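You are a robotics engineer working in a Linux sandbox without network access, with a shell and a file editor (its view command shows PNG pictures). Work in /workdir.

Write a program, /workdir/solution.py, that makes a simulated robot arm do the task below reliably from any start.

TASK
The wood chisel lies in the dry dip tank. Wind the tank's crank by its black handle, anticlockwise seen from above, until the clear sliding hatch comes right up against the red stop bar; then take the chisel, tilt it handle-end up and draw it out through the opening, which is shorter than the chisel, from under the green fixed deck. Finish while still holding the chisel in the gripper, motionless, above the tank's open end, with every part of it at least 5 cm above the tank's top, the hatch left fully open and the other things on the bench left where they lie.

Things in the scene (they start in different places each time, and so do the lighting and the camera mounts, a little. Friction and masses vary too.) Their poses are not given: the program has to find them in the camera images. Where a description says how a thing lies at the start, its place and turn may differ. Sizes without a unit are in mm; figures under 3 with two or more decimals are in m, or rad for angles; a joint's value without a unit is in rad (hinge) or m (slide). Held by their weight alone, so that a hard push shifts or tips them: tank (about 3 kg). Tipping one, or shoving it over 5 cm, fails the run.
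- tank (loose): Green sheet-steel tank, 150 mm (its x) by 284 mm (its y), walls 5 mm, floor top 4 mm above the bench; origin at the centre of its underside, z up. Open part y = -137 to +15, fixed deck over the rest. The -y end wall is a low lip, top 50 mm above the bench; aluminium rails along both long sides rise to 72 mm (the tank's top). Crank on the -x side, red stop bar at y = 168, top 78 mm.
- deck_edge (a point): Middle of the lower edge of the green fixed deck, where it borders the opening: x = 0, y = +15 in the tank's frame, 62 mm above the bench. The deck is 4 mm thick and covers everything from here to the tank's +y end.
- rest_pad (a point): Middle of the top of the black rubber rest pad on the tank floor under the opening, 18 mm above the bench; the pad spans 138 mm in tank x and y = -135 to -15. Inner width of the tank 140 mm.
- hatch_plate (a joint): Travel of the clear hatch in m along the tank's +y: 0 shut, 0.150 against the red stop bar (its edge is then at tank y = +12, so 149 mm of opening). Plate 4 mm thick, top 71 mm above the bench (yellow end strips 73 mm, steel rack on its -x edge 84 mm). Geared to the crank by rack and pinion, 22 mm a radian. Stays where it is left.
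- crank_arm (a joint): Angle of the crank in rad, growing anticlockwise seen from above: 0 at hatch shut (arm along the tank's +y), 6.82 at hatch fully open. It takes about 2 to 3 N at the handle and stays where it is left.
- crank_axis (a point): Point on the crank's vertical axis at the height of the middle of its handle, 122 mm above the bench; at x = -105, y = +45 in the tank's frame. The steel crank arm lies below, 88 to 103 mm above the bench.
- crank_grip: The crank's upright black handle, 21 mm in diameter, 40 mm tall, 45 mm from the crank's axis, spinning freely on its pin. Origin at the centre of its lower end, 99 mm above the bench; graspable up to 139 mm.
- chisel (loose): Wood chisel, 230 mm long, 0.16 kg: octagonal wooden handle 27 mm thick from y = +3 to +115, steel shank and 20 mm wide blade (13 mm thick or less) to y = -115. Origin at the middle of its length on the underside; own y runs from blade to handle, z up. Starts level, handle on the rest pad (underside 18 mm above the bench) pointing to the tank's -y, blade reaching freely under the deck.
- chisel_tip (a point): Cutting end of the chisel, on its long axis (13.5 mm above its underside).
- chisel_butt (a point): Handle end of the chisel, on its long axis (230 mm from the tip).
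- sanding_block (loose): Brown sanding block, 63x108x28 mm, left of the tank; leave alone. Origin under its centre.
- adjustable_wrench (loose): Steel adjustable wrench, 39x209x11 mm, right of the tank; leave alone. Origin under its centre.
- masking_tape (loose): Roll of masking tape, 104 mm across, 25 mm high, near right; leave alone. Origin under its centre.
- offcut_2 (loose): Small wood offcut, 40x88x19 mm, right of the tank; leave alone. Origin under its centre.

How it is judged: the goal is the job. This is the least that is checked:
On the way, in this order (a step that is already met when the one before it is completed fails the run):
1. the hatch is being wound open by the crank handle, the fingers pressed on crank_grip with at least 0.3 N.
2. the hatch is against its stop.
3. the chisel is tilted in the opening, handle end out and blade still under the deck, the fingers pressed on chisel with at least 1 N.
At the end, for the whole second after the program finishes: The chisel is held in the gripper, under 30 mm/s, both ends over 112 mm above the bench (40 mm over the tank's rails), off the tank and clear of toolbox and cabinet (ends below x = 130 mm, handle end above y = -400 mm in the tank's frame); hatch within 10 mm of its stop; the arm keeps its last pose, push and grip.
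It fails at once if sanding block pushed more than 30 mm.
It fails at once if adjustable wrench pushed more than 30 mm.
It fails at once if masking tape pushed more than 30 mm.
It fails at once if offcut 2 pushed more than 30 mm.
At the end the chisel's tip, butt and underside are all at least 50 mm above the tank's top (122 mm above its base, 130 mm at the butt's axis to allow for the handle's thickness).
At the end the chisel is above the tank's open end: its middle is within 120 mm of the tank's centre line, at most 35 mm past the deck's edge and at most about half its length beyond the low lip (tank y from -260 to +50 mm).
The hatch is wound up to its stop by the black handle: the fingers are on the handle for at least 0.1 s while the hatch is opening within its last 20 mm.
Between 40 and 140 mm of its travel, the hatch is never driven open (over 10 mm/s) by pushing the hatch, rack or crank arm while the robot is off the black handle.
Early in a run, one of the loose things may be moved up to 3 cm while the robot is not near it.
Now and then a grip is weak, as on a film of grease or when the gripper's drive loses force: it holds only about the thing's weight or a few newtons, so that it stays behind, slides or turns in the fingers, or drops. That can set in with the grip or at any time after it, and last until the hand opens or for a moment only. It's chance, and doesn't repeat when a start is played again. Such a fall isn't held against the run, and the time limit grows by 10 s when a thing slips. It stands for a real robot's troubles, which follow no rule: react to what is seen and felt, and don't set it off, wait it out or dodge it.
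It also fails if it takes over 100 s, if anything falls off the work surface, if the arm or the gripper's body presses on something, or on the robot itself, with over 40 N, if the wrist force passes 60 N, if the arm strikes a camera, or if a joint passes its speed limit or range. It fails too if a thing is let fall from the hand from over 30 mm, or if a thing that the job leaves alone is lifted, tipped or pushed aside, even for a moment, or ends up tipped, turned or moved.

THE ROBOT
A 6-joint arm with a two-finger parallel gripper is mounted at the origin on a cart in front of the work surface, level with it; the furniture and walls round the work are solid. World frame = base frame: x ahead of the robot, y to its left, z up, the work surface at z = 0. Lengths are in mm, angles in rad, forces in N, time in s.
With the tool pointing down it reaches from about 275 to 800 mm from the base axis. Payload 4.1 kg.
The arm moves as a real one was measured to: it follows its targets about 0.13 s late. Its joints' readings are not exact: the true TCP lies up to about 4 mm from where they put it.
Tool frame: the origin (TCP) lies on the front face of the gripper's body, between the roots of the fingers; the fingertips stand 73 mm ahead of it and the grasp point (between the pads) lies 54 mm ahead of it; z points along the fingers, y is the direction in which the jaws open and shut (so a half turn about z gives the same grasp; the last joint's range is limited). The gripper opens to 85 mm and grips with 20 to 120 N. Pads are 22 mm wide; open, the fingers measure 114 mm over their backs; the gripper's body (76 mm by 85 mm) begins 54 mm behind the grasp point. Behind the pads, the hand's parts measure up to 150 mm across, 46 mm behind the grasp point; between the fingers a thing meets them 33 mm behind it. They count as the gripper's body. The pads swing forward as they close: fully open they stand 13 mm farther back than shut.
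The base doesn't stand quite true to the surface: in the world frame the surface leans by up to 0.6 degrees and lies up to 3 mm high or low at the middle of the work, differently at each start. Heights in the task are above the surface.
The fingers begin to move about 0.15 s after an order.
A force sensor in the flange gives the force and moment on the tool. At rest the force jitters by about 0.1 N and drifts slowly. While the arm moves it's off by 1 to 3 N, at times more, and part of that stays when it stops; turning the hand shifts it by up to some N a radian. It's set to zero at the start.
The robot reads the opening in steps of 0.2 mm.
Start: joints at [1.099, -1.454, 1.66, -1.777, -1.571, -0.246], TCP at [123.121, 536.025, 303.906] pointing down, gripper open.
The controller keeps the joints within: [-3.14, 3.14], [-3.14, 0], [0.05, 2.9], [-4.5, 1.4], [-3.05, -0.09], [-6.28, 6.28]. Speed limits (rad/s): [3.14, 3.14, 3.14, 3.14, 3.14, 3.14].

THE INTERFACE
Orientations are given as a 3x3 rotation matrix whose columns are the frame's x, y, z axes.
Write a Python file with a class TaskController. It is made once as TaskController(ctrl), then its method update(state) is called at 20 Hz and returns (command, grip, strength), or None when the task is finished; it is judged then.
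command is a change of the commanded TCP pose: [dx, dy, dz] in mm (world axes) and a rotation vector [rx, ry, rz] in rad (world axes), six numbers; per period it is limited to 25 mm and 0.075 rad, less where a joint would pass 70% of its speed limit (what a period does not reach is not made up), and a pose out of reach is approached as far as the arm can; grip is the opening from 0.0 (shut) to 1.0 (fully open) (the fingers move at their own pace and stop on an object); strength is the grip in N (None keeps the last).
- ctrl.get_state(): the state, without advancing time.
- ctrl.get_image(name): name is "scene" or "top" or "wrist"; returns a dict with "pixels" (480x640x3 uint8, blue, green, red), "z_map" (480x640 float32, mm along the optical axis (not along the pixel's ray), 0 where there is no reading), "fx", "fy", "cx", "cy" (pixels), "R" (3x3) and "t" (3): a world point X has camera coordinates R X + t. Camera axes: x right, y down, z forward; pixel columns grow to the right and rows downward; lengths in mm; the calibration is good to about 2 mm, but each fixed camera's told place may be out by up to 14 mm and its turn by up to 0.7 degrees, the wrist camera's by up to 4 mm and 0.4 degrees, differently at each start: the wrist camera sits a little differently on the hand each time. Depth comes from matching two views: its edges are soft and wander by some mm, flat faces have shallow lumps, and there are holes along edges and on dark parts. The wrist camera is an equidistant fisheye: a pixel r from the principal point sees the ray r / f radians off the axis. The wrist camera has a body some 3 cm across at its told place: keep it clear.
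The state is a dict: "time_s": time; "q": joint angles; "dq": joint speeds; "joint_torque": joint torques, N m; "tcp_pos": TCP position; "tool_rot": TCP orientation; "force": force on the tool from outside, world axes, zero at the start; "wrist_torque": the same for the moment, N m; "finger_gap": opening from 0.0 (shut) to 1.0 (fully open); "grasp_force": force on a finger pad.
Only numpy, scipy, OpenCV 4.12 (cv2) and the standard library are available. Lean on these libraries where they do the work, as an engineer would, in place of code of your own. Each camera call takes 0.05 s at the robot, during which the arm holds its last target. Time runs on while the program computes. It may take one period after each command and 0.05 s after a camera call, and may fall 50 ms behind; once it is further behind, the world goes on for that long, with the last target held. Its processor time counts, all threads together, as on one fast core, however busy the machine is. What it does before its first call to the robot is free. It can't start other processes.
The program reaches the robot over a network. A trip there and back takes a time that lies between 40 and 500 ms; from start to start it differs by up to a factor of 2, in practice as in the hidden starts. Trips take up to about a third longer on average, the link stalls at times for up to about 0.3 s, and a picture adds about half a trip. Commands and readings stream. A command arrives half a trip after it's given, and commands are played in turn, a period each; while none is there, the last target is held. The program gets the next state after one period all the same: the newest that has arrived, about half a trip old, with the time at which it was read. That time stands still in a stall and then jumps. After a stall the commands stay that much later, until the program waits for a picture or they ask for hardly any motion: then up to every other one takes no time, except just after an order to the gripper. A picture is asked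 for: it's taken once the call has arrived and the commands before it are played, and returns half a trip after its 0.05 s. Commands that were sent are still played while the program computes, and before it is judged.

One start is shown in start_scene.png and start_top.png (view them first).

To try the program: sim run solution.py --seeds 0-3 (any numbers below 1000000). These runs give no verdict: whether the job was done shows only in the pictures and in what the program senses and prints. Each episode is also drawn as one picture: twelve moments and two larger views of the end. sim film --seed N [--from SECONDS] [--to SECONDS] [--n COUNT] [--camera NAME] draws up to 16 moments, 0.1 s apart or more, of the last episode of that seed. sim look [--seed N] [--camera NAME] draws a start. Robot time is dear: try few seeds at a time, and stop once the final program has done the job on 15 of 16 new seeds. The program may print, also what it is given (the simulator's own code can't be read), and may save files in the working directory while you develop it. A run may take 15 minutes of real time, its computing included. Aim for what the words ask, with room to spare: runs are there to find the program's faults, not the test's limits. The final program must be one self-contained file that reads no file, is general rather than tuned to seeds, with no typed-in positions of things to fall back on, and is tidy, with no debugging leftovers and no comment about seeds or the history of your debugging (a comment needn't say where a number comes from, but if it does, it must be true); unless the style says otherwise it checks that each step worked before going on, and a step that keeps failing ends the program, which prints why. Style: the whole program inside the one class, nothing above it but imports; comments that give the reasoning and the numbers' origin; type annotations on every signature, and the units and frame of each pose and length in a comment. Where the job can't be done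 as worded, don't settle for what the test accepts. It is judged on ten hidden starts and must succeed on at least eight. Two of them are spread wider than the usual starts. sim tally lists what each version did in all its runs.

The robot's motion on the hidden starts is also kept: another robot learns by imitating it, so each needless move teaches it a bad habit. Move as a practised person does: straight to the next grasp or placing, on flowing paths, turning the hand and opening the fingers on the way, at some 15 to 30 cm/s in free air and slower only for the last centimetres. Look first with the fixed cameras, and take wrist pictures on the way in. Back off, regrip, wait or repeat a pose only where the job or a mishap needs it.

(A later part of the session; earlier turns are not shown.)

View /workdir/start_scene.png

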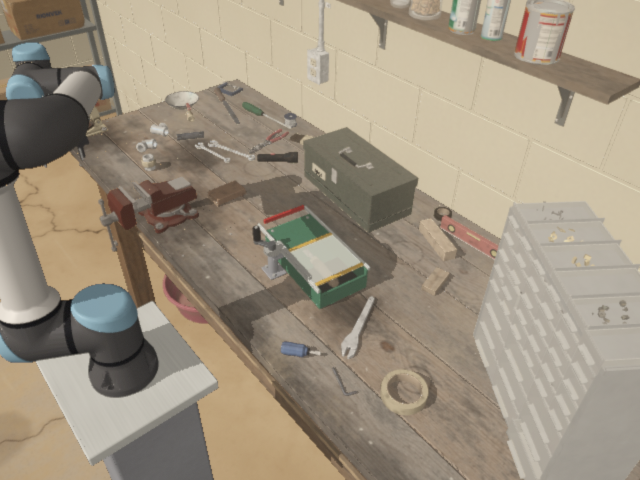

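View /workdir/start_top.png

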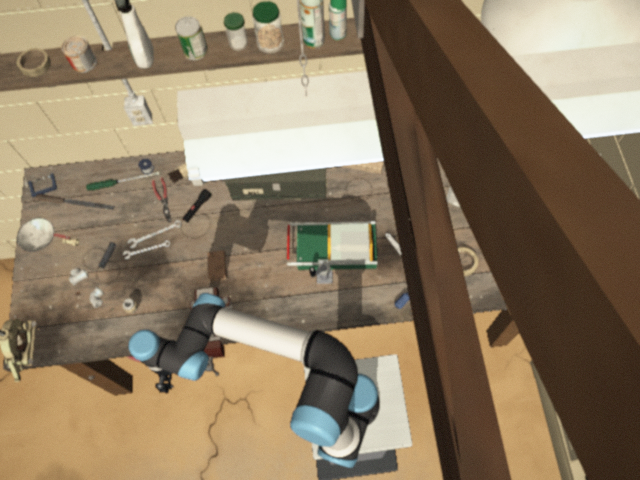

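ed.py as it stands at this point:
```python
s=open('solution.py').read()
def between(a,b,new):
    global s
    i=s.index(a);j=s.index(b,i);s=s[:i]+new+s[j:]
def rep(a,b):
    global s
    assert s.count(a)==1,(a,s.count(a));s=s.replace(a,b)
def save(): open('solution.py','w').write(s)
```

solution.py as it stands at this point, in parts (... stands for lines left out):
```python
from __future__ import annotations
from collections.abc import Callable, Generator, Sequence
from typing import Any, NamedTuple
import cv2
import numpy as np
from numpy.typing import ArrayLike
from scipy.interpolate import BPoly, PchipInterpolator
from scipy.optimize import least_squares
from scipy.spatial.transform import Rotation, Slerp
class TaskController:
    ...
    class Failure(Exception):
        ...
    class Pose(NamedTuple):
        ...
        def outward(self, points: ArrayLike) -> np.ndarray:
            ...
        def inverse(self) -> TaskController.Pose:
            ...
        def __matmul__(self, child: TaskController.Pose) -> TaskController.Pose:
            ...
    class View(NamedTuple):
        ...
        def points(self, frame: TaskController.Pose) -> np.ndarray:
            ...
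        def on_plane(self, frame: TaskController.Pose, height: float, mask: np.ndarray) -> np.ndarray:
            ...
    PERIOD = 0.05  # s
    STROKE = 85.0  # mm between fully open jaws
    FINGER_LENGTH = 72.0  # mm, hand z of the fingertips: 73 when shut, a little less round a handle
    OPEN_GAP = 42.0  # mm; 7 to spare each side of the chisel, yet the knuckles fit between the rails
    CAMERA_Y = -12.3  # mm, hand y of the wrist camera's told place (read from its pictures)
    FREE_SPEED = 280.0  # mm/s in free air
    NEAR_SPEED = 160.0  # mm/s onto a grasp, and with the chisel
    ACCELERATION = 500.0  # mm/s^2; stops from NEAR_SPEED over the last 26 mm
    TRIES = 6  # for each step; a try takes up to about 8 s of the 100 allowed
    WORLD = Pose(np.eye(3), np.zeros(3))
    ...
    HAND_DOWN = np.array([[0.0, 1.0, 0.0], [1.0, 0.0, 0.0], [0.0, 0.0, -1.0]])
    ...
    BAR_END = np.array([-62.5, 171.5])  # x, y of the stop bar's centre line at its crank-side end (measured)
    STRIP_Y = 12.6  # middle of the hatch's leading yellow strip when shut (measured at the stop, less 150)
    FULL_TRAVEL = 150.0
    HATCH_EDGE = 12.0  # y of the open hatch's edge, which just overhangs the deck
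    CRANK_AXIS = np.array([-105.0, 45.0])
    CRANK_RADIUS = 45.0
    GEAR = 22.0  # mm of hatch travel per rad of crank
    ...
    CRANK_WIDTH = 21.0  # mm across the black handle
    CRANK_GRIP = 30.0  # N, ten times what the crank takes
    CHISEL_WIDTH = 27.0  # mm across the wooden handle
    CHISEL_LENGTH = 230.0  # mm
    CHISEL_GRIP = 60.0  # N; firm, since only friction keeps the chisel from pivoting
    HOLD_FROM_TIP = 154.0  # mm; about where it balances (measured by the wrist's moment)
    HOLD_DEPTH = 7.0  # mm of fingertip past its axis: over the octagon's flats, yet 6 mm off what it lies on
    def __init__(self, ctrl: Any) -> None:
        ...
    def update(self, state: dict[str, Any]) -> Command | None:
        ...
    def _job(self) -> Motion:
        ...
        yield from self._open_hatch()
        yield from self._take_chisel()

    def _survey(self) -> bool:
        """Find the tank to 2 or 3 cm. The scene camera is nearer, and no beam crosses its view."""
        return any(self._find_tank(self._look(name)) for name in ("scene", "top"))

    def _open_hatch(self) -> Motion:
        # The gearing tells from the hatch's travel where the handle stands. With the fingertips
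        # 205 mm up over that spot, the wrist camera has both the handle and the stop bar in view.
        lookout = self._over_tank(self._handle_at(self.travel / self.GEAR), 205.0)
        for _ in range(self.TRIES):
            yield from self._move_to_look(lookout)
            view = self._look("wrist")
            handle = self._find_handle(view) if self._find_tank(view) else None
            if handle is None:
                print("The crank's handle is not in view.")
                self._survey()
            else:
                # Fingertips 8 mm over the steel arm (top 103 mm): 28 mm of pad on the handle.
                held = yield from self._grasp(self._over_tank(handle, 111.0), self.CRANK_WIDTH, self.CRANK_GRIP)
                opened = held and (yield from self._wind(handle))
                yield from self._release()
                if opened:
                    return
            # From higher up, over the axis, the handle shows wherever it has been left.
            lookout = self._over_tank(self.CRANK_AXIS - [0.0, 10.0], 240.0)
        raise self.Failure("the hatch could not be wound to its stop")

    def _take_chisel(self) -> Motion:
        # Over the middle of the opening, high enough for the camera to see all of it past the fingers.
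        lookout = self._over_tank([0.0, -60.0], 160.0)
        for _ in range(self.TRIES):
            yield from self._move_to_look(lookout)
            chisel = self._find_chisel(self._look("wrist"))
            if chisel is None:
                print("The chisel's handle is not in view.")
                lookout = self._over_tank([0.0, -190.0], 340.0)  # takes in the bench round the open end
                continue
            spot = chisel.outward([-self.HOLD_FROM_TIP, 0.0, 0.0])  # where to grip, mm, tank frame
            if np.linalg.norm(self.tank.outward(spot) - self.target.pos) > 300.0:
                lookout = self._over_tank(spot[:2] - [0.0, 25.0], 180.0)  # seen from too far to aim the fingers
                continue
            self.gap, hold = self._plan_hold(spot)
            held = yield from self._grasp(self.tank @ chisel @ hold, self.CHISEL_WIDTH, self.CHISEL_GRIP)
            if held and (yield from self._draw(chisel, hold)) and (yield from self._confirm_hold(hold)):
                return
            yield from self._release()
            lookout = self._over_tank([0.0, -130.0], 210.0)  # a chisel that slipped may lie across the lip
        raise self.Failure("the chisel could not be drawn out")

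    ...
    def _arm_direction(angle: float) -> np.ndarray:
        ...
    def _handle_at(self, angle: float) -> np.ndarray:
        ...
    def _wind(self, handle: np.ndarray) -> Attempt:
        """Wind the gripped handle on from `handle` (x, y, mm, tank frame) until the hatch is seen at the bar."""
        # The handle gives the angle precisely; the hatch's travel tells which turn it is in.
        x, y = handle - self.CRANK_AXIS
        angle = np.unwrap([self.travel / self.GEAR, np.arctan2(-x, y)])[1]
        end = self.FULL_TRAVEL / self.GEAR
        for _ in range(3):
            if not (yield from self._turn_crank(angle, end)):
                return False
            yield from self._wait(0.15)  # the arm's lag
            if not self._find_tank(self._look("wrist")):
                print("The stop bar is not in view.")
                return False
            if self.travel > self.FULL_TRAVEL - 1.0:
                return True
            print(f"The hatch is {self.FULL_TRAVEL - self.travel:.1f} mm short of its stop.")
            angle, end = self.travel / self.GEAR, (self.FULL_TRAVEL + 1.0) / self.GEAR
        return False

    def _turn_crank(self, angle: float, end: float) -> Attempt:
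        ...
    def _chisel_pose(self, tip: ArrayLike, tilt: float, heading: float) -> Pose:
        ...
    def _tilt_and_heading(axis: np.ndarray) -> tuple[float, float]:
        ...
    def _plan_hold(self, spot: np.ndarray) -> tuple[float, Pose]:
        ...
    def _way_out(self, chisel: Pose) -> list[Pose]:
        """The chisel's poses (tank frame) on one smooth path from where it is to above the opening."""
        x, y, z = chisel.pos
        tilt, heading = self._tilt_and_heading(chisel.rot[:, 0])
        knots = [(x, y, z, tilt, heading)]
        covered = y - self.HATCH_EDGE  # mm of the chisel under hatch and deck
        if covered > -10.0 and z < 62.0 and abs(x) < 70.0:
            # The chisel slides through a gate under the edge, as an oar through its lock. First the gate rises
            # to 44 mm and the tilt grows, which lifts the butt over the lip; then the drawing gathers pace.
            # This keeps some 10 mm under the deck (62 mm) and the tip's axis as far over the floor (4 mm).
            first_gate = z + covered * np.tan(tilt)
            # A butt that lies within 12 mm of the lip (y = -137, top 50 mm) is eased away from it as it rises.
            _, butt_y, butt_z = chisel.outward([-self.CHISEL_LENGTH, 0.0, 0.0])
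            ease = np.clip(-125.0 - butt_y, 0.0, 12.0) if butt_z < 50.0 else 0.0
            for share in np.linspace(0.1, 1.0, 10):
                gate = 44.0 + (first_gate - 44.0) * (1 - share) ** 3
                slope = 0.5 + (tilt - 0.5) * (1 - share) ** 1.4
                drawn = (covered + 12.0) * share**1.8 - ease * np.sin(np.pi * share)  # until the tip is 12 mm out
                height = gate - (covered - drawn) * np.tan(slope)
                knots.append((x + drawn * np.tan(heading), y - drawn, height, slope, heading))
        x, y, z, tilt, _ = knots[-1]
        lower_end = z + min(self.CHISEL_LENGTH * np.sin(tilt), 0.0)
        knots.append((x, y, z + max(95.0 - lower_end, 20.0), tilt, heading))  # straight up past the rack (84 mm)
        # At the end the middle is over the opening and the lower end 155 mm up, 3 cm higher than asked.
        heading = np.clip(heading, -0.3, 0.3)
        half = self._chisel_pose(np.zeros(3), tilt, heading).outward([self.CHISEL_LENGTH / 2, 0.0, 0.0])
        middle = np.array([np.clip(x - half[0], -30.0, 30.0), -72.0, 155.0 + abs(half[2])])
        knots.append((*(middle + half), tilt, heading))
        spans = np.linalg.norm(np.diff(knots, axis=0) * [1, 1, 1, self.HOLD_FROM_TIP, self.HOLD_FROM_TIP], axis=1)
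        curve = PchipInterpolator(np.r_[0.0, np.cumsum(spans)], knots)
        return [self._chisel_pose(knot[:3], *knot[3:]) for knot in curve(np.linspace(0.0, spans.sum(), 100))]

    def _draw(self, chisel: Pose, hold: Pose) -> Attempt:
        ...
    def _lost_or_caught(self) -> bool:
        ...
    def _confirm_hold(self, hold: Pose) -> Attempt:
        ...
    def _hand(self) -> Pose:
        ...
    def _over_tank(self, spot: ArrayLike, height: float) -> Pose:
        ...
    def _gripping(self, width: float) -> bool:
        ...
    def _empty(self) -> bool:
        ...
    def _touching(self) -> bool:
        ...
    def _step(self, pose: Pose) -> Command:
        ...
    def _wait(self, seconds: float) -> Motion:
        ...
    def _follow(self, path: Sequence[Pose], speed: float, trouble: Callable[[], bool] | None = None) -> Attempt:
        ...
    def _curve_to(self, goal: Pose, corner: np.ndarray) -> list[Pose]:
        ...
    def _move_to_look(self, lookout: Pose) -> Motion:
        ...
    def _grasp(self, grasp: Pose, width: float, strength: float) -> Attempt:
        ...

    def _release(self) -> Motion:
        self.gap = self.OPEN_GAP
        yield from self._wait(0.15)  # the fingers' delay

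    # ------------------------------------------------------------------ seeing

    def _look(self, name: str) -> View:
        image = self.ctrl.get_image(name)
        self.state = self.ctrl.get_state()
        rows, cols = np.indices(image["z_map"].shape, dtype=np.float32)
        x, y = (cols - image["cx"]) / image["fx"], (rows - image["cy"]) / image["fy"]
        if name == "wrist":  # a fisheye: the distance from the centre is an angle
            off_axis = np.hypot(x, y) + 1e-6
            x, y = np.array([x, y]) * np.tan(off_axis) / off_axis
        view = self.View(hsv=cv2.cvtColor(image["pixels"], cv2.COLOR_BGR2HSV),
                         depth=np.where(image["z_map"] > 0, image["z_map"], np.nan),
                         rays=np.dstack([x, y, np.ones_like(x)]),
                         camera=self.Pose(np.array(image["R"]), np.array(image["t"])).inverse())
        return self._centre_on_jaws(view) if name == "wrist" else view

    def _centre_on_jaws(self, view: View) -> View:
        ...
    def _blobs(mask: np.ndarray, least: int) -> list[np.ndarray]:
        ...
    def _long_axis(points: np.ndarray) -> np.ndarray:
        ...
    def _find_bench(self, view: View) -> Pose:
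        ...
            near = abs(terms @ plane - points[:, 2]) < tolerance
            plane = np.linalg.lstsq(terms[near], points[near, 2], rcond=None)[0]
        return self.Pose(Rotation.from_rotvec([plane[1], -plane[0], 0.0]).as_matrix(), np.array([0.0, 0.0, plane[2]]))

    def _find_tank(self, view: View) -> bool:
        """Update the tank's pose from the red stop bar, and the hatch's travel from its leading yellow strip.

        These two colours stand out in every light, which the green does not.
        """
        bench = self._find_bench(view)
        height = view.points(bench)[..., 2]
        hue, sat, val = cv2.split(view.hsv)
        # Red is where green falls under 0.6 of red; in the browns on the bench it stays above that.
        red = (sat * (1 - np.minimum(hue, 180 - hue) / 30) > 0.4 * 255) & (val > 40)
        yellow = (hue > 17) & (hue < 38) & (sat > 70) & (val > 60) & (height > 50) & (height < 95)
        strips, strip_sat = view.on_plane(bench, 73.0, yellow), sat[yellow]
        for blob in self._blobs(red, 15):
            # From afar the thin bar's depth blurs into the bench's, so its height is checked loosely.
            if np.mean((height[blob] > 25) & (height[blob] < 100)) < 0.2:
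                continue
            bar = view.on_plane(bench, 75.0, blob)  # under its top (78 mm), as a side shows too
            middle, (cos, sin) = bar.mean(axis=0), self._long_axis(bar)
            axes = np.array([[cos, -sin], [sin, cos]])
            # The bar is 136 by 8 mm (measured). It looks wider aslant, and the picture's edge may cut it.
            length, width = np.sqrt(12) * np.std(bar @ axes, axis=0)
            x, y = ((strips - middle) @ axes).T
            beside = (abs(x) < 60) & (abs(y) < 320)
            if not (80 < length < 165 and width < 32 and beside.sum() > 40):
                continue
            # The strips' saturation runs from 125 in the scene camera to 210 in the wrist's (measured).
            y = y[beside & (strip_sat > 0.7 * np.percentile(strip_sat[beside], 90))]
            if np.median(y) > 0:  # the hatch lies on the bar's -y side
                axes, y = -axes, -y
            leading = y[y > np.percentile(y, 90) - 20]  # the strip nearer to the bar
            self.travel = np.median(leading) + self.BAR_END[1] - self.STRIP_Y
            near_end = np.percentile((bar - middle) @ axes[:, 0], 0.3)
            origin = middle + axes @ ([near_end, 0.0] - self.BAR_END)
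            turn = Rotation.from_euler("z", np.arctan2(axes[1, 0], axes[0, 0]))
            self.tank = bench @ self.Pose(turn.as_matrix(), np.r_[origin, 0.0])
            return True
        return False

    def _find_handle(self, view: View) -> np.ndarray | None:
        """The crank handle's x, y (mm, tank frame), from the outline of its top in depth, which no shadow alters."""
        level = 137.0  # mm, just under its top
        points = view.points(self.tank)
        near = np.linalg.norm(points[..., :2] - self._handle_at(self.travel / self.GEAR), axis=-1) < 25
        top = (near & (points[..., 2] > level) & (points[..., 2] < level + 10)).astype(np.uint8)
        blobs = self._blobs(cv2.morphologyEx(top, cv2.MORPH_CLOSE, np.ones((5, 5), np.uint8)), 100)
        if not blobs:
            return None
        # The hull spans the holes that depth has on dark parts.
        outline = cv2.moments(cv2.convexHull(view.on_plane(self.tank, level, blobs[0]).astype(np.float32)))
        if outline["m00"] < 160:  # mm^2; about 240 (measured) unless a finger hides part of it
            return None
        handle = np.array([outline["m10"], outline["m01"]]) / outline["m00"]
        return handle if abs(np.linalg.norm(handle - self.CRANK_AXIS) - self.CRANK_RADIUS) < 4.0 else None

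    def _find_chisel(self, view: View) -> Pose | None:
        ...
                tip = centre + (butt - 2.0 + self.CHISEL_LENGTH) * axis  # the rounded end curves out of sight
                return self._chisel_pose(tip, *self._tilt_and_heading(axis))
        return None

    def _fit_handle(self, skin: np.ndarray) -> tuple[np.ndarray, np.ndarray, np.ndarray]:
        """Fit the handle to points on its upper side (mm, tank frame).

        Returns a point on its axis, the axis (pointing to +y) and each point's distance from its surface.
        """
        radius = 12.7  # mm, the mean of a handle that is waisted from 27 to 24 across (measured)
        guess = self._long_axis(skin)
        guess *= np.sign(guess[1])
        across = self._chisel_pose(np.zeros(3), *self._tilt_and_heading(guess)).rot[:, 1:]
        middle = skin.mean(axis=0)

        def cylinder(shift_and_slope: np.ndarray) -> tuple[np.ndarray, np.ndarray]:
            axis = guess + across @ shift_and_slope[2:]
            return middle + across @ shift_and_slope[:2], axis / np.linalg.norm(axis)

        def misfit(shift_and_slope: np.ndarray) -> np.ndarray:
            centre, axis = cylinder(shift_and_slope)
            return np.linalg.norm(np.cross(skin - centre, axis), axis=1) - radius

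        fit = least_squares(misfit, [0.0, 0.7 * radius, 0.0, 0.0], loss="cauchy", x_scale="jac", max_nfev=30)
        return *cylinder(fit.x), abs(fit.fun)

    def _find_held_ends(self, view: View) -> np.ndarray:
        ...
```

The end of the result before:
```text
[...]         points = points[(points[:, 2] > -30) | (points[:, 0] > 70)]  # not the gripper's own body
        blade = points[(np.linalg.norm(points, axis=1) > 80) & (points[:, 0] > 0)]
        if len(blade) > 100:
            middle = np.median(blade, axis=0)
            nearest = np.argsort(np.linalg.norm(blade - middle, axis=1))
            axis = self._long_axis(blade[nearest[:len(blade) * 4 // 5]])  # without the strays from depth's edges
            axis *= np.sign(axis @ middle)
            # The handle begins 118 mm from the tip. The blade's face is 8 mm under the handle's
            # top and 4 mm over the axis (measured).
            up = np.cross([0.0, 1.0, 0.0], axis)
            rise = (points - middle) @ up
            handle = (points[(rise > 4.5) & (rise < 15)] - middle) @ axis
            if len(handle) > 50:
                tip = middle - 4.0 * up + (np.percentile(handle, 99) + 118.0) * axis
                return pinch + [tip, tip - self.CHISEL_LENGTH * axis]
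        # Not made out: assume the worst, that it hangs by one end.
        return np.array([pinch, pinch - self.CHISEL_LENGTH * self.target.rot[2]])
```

```bash
cd /workdir; cat > e6.py <<'E'
import ed
from ed import *
rep("These two colours stand out in every light, which the green does not.","These two colours hold up under changing light far better than the green.")
rep("from the outline of its top in depth, which no shadow alters.","from its top's outline in depth; shadows mislead colour.")
rep('''    def _open_hatch(self) -> Motion:
''','''    def _open_hatch(self) -> Motion:
        """Grasp the crank's handle, wind the hatch to its stop and let go; after a mishap, look again and go on."""
''')
rep('''    def _take_chisel(self) -> Motion:
''','''    def _take_chisel(self) -> Motion:
        """Grasp the chisel's handle and draw it out; after a slip, take it again from where it lies."""
''')
rep('''    def _look(self, name: str) -> View:
''','''    def _look(self, name: str) -> View:
        """Take a picture with the named camera, once the commands sent so far have been played."""
''')
rep('''        end = self.FULL_TRAVEL / self.GEAR
''','''        end = self.FULL_TRAVEL / self.GEAR
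        stood_at = self.tank.pos  # mm, world
''')
rep('''            if self.travel > self.FULL_TRAVEL - 1.0:
''','''            if self.travel > self.FULL_TRAVEL - 1.0:  # from here the stop reads 150 within 0.4 mm (measured)
                print(f"The hatch is at its stop; the tank moved {np.linalg.norm(self.tank.pos - stood_at):.0f} mm.")
''')
rep("Returns a point on its axis, the axis (pointing to +y) and each point's distance from its surface.","Returns a point on its axis (likewise), the axis (towards +y) and each point's mm off its surface.")
rep("            # This keeps some 10 mm under the deck (62 mm) and the tip's axis as far over the floor (4 mm).","            # These exponents keep the steel about 9 mm clear of both the deck (62 mm) and the floor (4 mm).")
rep("        spans = np.linalg.norm(np.diff(knots","        # Knots are spaced by distance, an angle counting as the arc it makes at the fingers.\n        spans = np.linalg.norm(np.diff(knots")
save()
E
python3 e6.py; awk 'length>120' solution.py; sed -n '/- the chisel$/,/- moving and/p' solution.py; sim run solution.py --seeds 100-107
```

```text
    # ------------------------------------------------------------------ the chisel

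    def _chisel_pose(self, tip: ArrayLike, tilt: float, heading: float) -> Pose:
        """The chisel in the tank frame, from its tip (mm), its tilt (butt up) and its turn from the tank's y."""
        return self.Pose(Rotation.from_euler("xz", [-tilt, heading]).as_matrix() @ self.HAND_DOWN, np.asarray(tip))

    @staticmethod
    def _tilt_and_heading(axis: np.ndarray) -> tuple[float, float]:
        """The angles that _chisel_pose takes, from a unit vector butt to tip in the tank frame."""
        return -np.arcsin(axis[2]), np.arctan2(-axis[0], axis[1])

    def _plan_hold(self, spot: np.ndarray) -> tuple[float, Pose]:
        """The opening (mm) and the hand's pose (chisel frame) to grasp the handle at `spot` (mm, tank frame)."""
        # At the rails' height the knuckles stand 32 mm outside the pads (measured), and the walls are at
        # x = 70 mm. So towards a wall the hand first opens less, then leans away from it a little.
        aside = abs(spot[0]) if spot[1] > -150.0 and spot[2] < 72.0 else 0.0
        gap = np.interp(aside, [14.0, 20.0], [self.OPEN_GAP, 36.0])
        lean = np.interp(aside, [18.0, 30.0], [0.0, 0.25])
        rot = Rotation.from_euler("x", -np.sign(spot[0]) * lean).as_matrix()
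        depth = self.HOLD_DEPTH - 16.0 * lean  # leaning dips one fingertip
        return gap, self.Pose(rot, np.array([-self.HOLD_FROM_TIP, 0.0, 0.0]) - (self.FINGER_LENGTH - depth) * rot[:, 2])

    def _way_out(self, chisel: Pose) -> list[Pose]:
        """The chisel's poses (tank frame) on one smooth path from where it is to above the opening."""
        x, y, z = chisel.pos
        tilt, heading = self._tilt_and_heading(chisel.rot[:, 0])
        knots = [(x, y, z, tilt, heading)]
        covered = y - self.HATCH_EDGE  # mm of the chisel under hatch and deck
        if covered > -10.0 and z < 62.0 and abs(x) < 70.0:
            # The chisel slides through a gate under the edge, as an oar through its lock. First the gate rises
            # to 44 mm and the tilt grows, which lifts the butt over the lip; then the drawing gathers pace.
            # These exponents keep the steel about 9 mm clear of both the deck (62 mm) and the floor (4 mm).
            first_gate = z + covered * np.tan(tilt)
            # A butt that lies within 12 mm of the lip (y = -137, top 50 mm) is eased away from it as it rises.
            _, butt_y, butt_z = chisel.outward([-self.CHISEL_LENGTH, 0.0, 0.0])
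            ease = np.clip(-125.0 - butt_y, 0.0, 12.0) if butt_z < 50.0 else 0.0
            for share in np.linspace(0.1, 1.0, 10):
                gate = 44.0 + (first_gate - 44.0) * (1 - share) ** 3
                slope = 0.5 + (tilt - 0.5) * (1 - share) ** 1.4
                drawn = (covered + 12.0) * share**1.8 - ease * np.sin(np.pi * share)  # until the tip is 12 mm out
                height = gate - (covered - drawn) * np.tan(slope)
                knots.append((x + drawn * np.tan(heading), y - drawn, height, slope, heading))
        x, y, z, tilt, _ = knots[-1]
        lower_end = z + min(self.CHISEL_LENGTH * np.sin(tilt), 0.0)
        knots.append((x, y, z + max(95.0 - lower_end, 20.0), tilt, heading))  # straight up past the rack (84 mm)
        # At the end the middle is over the opening and the lower end 155 mm up, 3 cm higher than asked.
        heading = np.clip(heading, -0.3, 0.3)
        half = self._chisel_pose(np.zeros(3), tilt, heading).outward([self.CHISEL_LENGTH / 2, 0.0, 0.0])
        middle = np.array([np.clip(x - half[0], -30.0, 30.0), -72.0, 155.0 + abs(half[2])])
        knots.append((*(middle + half), tilt, heading))
        # Knots are spaced by distance, an angle counting as the arc it makes at the fingers.
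        spans = np.linalg.norm(np.diff(knots, axis=0) * [1, 1, 1, self.HOLD_FROM_TIP, self.HOLD_FROM_TIP], axis=1)
        curve = PchipInterpolator(np.r_[0.0, np.cumsum(spans)], knots)
        return [self._chisel_pose(knot[:3], *knot[3:]) for knot in curve(np.linspace(0.0, spans.sum(), 100))]

    def _draw(self, chisel: Pose, hold: Pose) -> Attempt:
        """Draw out `chisel` (tank frame), gripped with the hand at `hold` (chisel frame)."""
        path = [self.tank @ pose @ hold for pose in self._way_out(chisel)]
        if (yield from self._follow(path, self.NEAR_SPEED, self._lost_or_caught)):
            return True
        if self._empty():
            print("The chisel slipped out of the fingers.")
        else:
            print("The chisel caught on something; laying it back.")
            here = np.argmin([np.linalg.norm(pose.pos - self.target.pos) for pose in path])
            yield from self._follow([self.target, *path[max(here, 1)::-1]], self.NEAR_SPEED / 3, self._empty)
        return False

    def _lost_or_caught(self) -> bool:
        """Whether the hand is empty, or held down by far more than the chisel (1.6 N) and the sensor's error (4 N)."""
        return self._empty() or self.state["force"][2] < -14.0

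    def _confirm_hold(self, hold: Pose) -> Attempt:
        """See that the chisel, gripped at `hold` (chisel frame), sits still and high enough; lift it if it sagged."""
        before = hold.inverse().outward([[0.0, 0.0, 0.0], [-self.CHISEL_LENGTH, 0.0, 0.0]])  # ends, mm, hand frame
        for check in range(2 * self.TRIES):
            yield from self._wait(0.25)  # the arm comes to rest
            ends = self._find_held_ends(self._look("wrist"))
            if self._empty():
                print("The chisel slipped out of the fingers.")
                return False
            lowest = (self.tank.inverse() @ self.target).outward(ends)[:, 2].min()
            moved = np.linalg.norm(ends - before, axis=1).max()
            # A firm grip will do if the chisel is where it was taken, within twice the camera's 4 mm.
            # Otherwise two pictures must agree.
            steady = moved < 3.0 if check else moved < 9.0 and self._gripping(self.CHISEL_WIDTH)
            # 122 mm is asked; the rest allows for the chisel's thickness and the camera's error.
            if steady and lowest > 140.0:
                print(f"Done: the hatch is open and the chisel is held {lowest - 72.0:.0f} mm over the tank's top.")
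                return True
            print("The chisel has come loose in the fingers; checking that it stays.")
            before = ends
            if lowest <= 140.0:
                higher = self.Pose(self.target.rot, self.target.pos + [0.0, 0.0, 160.0 - lowest])
                yield from self._follow(self._curve_to(higher, self.target.pos), self.NEAR_SPEED, self._empty)
        raise self.Failure("the chisel keeps shifting in the fingers")

    # ------------------------------------------------------------------ moving and feeling
seed 100: ran (18.74 s, 0.05 s of it while the program computed)
  peaks (forces smoothed over 0.04 s; joint_speed as a share of its limit): {'wrist_N': 11.41, 'joint_speed': 0.2}
  printed:
    The hatch is at its stop; the tank moved 2 mm.
    Done: the hatch is open and the chisel is held 83 mm over the tank's top.
seed 101: ran (16.86 s, 0.07 s of it while the program computed)
  peaks (forces smoothed over 0.04 s; joint_speed as a share of its limit): {'wrist_N': 12.32, 'joint_speed': 0.23}
  printed:
    The hatch is at its stop; the tank moved 1 mm.
    Done: the hatch is open and the chisel is held 82 mm over the tank's top.
seed 102: ran (17.54 s, 0.06 s of it while the program computed)
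  peaks (forces smoothed over 0.04 s; joint_speed as a share of its limit): {'wrist_N': 10.93, 'joint_speed': 0.25}
  printed:
    The hatch is at its stop; the tank moved 1 mm.
    Done: the hatch is open and the chisel is held 82 mm over the tank's top.
seed 103: ran (18.35 s, 0.06 s of it while the program computed)
  peaks (forces smoothed over 0.04 s; joint_speed as a share of its limit): {'wrist_N': 13.15, 'joint_speed': 0.26}
  printed:
    The hatch is at its stop; the tank moved 2 mm.
    Done: the hatch is open and the chisel is held 82 mm over the tank's top.
seed 104: ran (18.05 s, 0.05 s of it while the program computed)
  peaks (forces smoothed over 0.04 s; joint_speed as a share of its limit): {'wrist_N': 12.46, 'joint_speed': 0.21}
  printed:
    The hatch is at its stop; the tank moved 1 mm.
    Done: the hatch is open and the chisel is held 82 mm over the tank's top.
seed 105: ran (23.27 s)
  peaks (forces smoothed over 0.04 s; joint_speed as a share of its limit): {'wrist_N': 14.21, 'joint_speed': 0.26}
  printed:
    The hatch is at its stop; the tank moved 2 mm.
    The chisel slipped out of the fingers.
    Done: the hatch is open and the chisel is held 82 mm over the tank's top.
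seed 106: ran (17.45 s, 0.06 s of it while the program computed)
  peaks (forces smoothed over 0.04 s; joint_speed as a share of its limit): {'wrist_N': 16.4, 'joint_speed': 0.27}
  printed:
    The hatch is at its stop; the tank moved 1 mm.
    Done: the hatch is open and the chisel is held 82 mm over the tank's top.
seed 107: ran (18.48 s)
  peaks (forces smoothed over 0.04 s; joint_speed as a share of its limit): {'wrist_N': 15.52, 'joint_speed': 0.27}
  printed:
    The hatch is at its stop; the tank moved 2 mm.
    Done: the hatch is open and the chisel is held 82 mm over the tank's top.
seed 100 drawn, picture: /workdir/pics/film_49_100.png
seed 101 drawn, picture: /workdir/pics/film_49_101.png
seed 102 drawn, picture: /workdir/pics/film_49_102.png
seed 103 drawn, picture: /workdir/pics/film_49_103.png
seed 104 drawn, picture: /workdir/pics/film_49_104.png
seed 105 drawn, picture: /workdir/pics/film_49_105.png
seed 106 drawn, picture: /workdir/pics/film_49_106.png
seed 107 drawn, picture: /workdir/pics/film_49_107.png
8 run
```

```bash
cd /workdir; sim run solution.py --seeds 108-115 | grep -v drawn; cat > ends.py <<'E'
import cv2,glob,numpy as np,os
T=[]
for s in range(100,116):
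    I=cv2.imread(max(glob.glob(f'pics/film_*_{s}.png'),key=os.path.getmtime))[675:]
    I=np.hstack([I[:,150:470],cv2.resize(I[130:370,760:1030],(506,450))]);T.append(cv2.resize(cv2.putText(I,str(s),(5,30),0,1,(255,0,255),2),None,fx=.6,fy=.6,interpolation=cv2.INTER_AREA))
cv2.imwrite('a.png',np.vstack([np.hstack(T[i:i+4]) for i in range(0,16,4)]))
E
python3 ends.py; sim film --seed 106 --from 12 --to 15.3 --n 12 --camera scene
```

View /workdir/a.png

```text
seed 108: ran (16.91 s, 0.06 s of it while the program computed)
  peaks (forces smoothed over 0.04 s; joint_speed as a share of its limit): {'wrist_N': 13.43, 'joint_speed': 0.22}
  printed:
    The hatch is at its stop; the tank moved 1 mm.
    Done: the hatch is open and the chisel is held 81 mm over the tank's top.
seed 109: ran (18.2 s, 0.06 s of it while the program computed)
  peaks (forces smoothed over 0.04 s; joint_speed as a share of its limit): {'wrist_N': 11.53, 'joint_speed': 0.25}
  printed:
    The hatch is at its stop; the tank moved 1 mm.
    Done: the hatch is open and the chisel is held 82 mm over the tank's top.
seed 110: ran (23.36 s, 0.06 s of it while the program computed)
  peaks (forces smoothed over 0.04 s; joint_speed as a share of its limit): {'wrist_N': 14.56, 'joint_speed': 0.26}
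  printed:
    The hatch is at its stop; the tank moved 1 mm.
    The chisel slipped out of the fingers.
    Done: the hatch is open and the chisel is held 82 mm over the tank's top.
seed 111: ran (18.0 s, 0.07 s of it while the program computed)
  peaks (forces smoothed over 0.04 s; joint_speed as a share of its limit): {'wrist_N': 16.08, 'joint_speed': 0.27}
  printed:
    The hatch is at its stop; the tank moved 2 mm.
    Done: the hatch is open and the chisel is held 83 mm over the tank's top.
seed 112: ran (16.86 s, 0.05 s of it while the program computed)
  peaks (forces smoothed over 0.04 s; joint_speed as a share of its limit): {'wrist_N': 15.19, 'joint_speed': 0.19}
  printed:
    The hatch is at its stop; the tank moved 1 mm.
    Done: the hatch is open and the chisel is held 82 mm over the tank's top.
seed 113: ran (18.51 s, 0.06 s of it while the program computed)
  peaks (forces smoothed over 0.04 s; joint_speed as a share of its limit): {'wrist_N': 11.73, 'joint_speed': 0.26}
  printed:
    The hatch is at its stop; the tank moved 2 mm.
    Done: the hatch is open and the chisel is held 82 mm over the tank's top.
seed 114: ran (17.13 s, 0.07 s of it while the program computed)
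  peaks (forces smoothed over 0.04 s; joint_speed as a share of its limit): {'wrist_N': 17.44, 'joint_speed': 0.29}
  printed:
    The hatch is at its stop; the tank moved 1 mm.
    Done: the hatch is open and the chisel is held 82 mm over the tank's top.
seed 115: ran (17.18 s, 0.06 s of it while the program computed)
  peaks (forces smoothed over 0.04 s; joint_speed as a share of its limit): {'wrist_N': 16.64, 'joint_speed': 0.26}
  printed:
    The hatch is at its stop; the tank moved 1 mm.
    Done: the hatch is open and the chisel is held 83 mm over the tank's top.
8 run
picture: /workdir/pics/part_0_106.png
```

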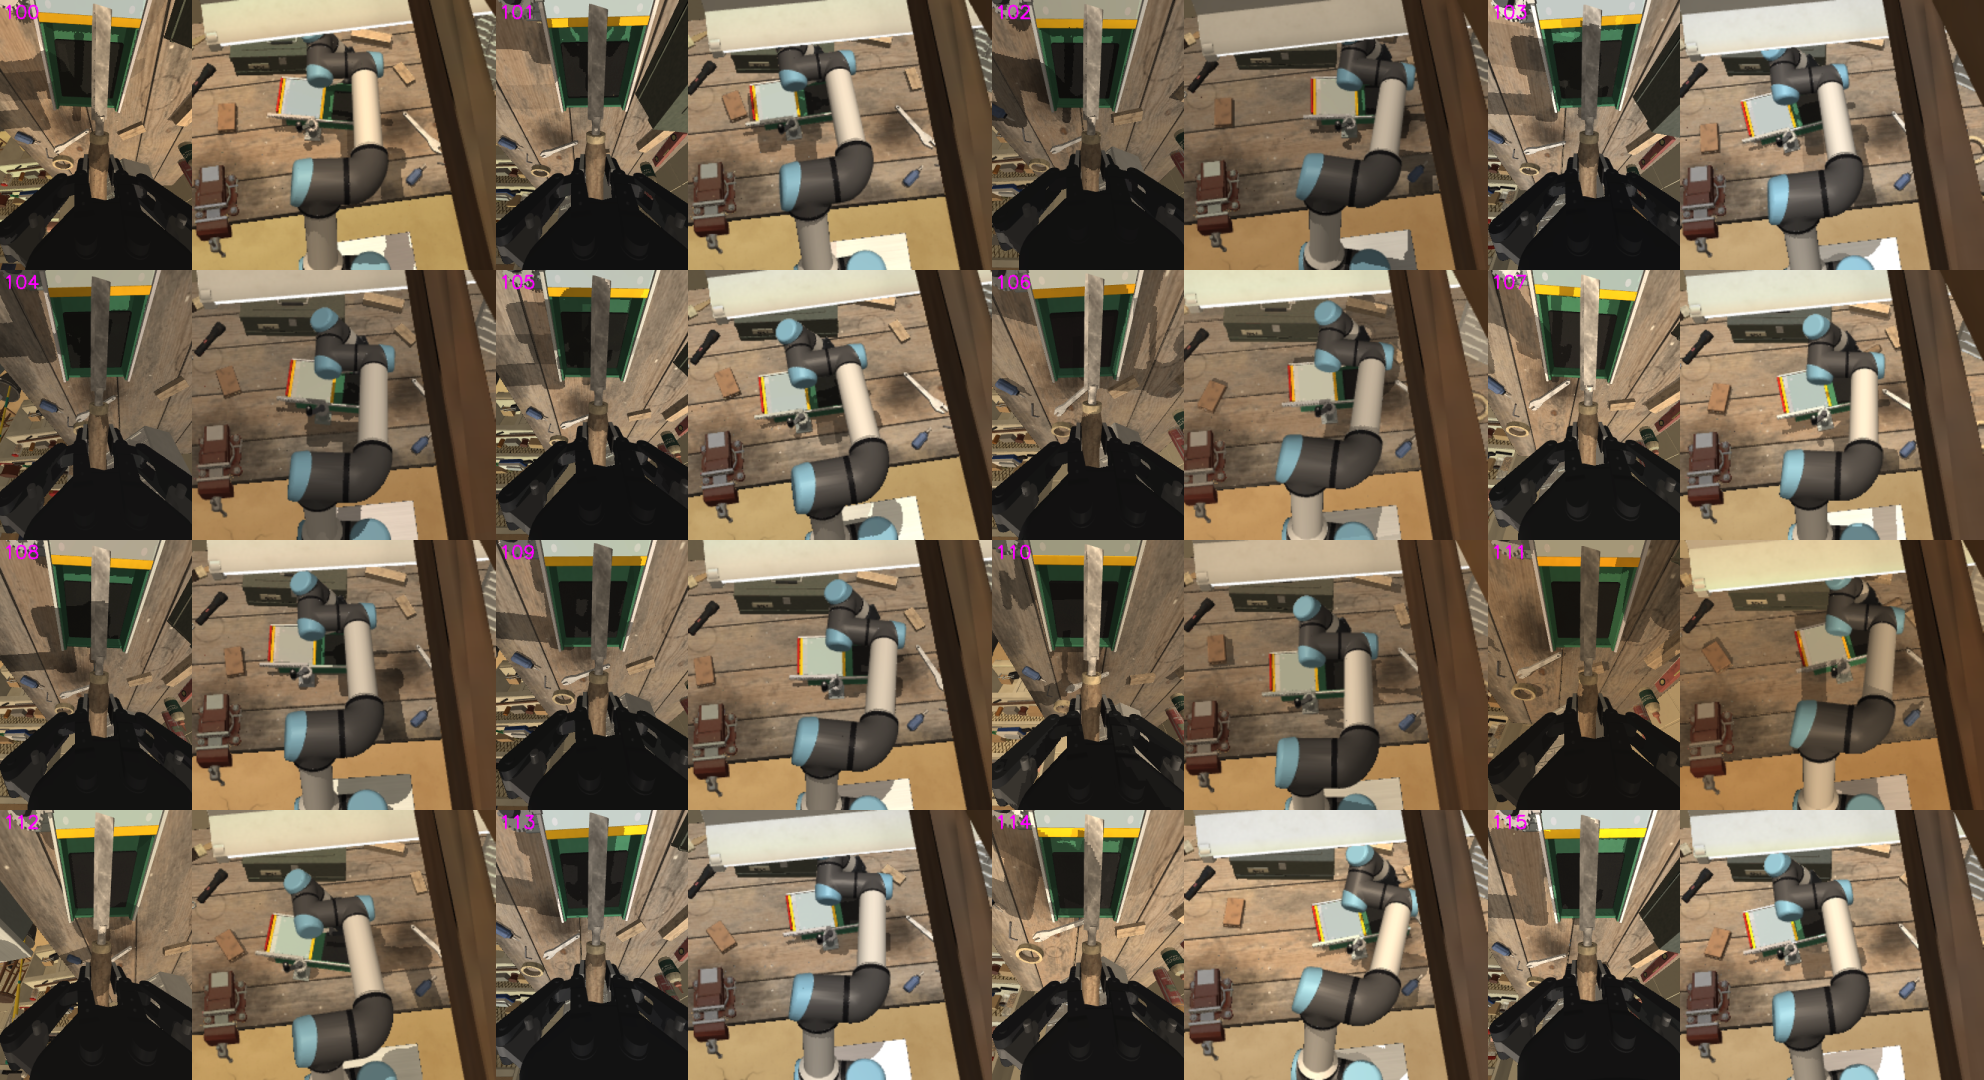

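View /workdir/pics/part_0_106.png

```bash
cd /workdir; sim tally; mkdir -p dev; for f in *.py *.sh last.txt a.png b.png c.png d; do [ $f != solution.py ] && mv $f dev/; done; ls; python3 - <<'E'
import ast
t=ast.parse(open('solution.py').read())
print({type(n).__name__ for n in t.body},[f.name for f in ast.walk(t) if isinstance(f,ast.FunctionDef) and (f.returns is None or any(a.annotation is None and a.arg!='self' for a in f.args.args))])
E
```

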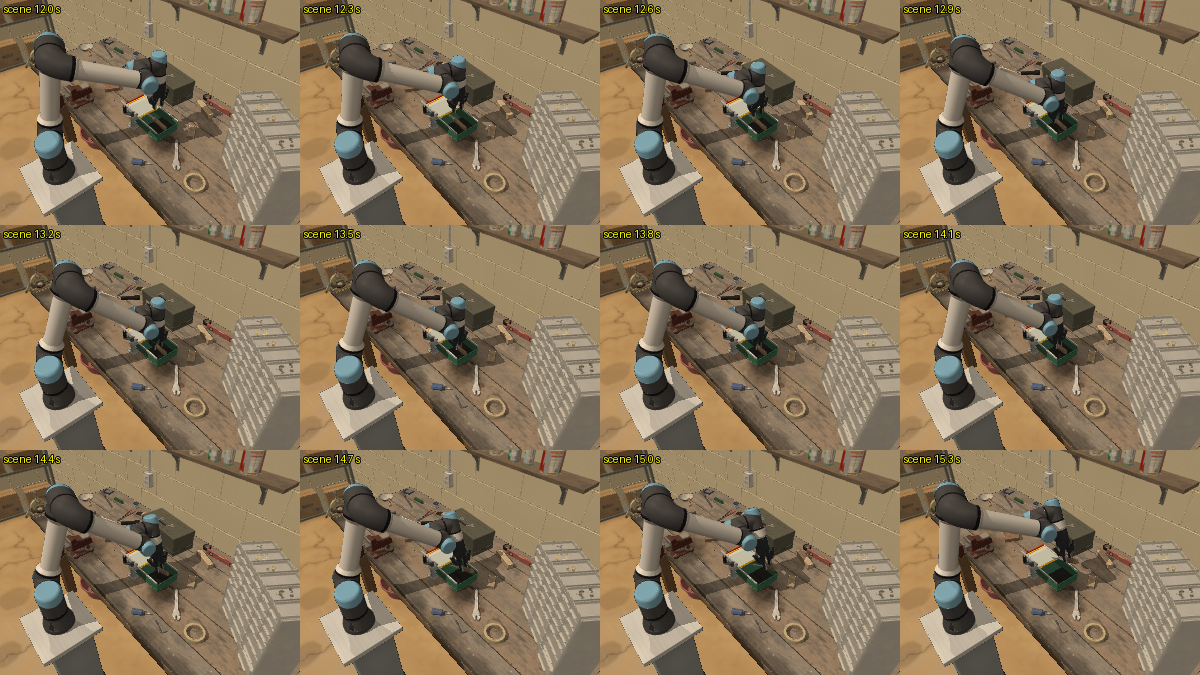

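```text
version 1, grab.py: 6 runs, on seeds 0-5; peak wrist force 0 N, highest fall 0 mm, largest shift of a thing to be left alone 0 mm
version 2, grab2.py: 4 runs, on seeds 0-3; peak wrist force 1 N, highest fall 0 mm, largest shift of a thing to be left alone 0 mm
version 3, dev.py: 4 runs, on seeds 0-3; peak wrist force 12 N, highest fall 0 mm, largest shift of a thing to be left alone 9 mm
version 4, dev.py: 4 runs, on seeds 0-3; peak wrist force 8 N, highest fall 0 mm, largest shift of a thing to be left alone 0 mm
version 5, dev.py: 4 runs, on seeds 0-3; peak wrist force 17 N, highest fall 0 mm, largest shift of a thing to be left alone 0 mm
version 6, dev.py: 8 runs, on seeds 1-8; peak wrist force 16 N, highest fall 0 mm, largest shift of a thing to be left alone 0 mm
version 7, dev.py: 6 runs, on seeds 10-15; peak wrist force 17 N, highest fall 67 mm, largest shift of a thing to be left alone 0 mm
version 8, dev.py: 4 runs, on seeds 0-3; peak wrist force 17 N, highest fall 0 mm, largest shift of a thing to be left alone 0 mm
version 9, dev.py: 1 runs, on seeds 9; peak wrist force 16 N, highest fall 0 mm, largest shift of a thing to be left alone 0 mm
version 10, solution.py as it stands: 16 runs, on seeds 100-115; peak wrist force 17 N, highest fall 0 mm, largest shift of a thing to be left alone 0 mm
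dev
pics
solution.py
start_scene.png
start_top.png
{'Import', 'ClassDef', 'ImportFrom'} []
```

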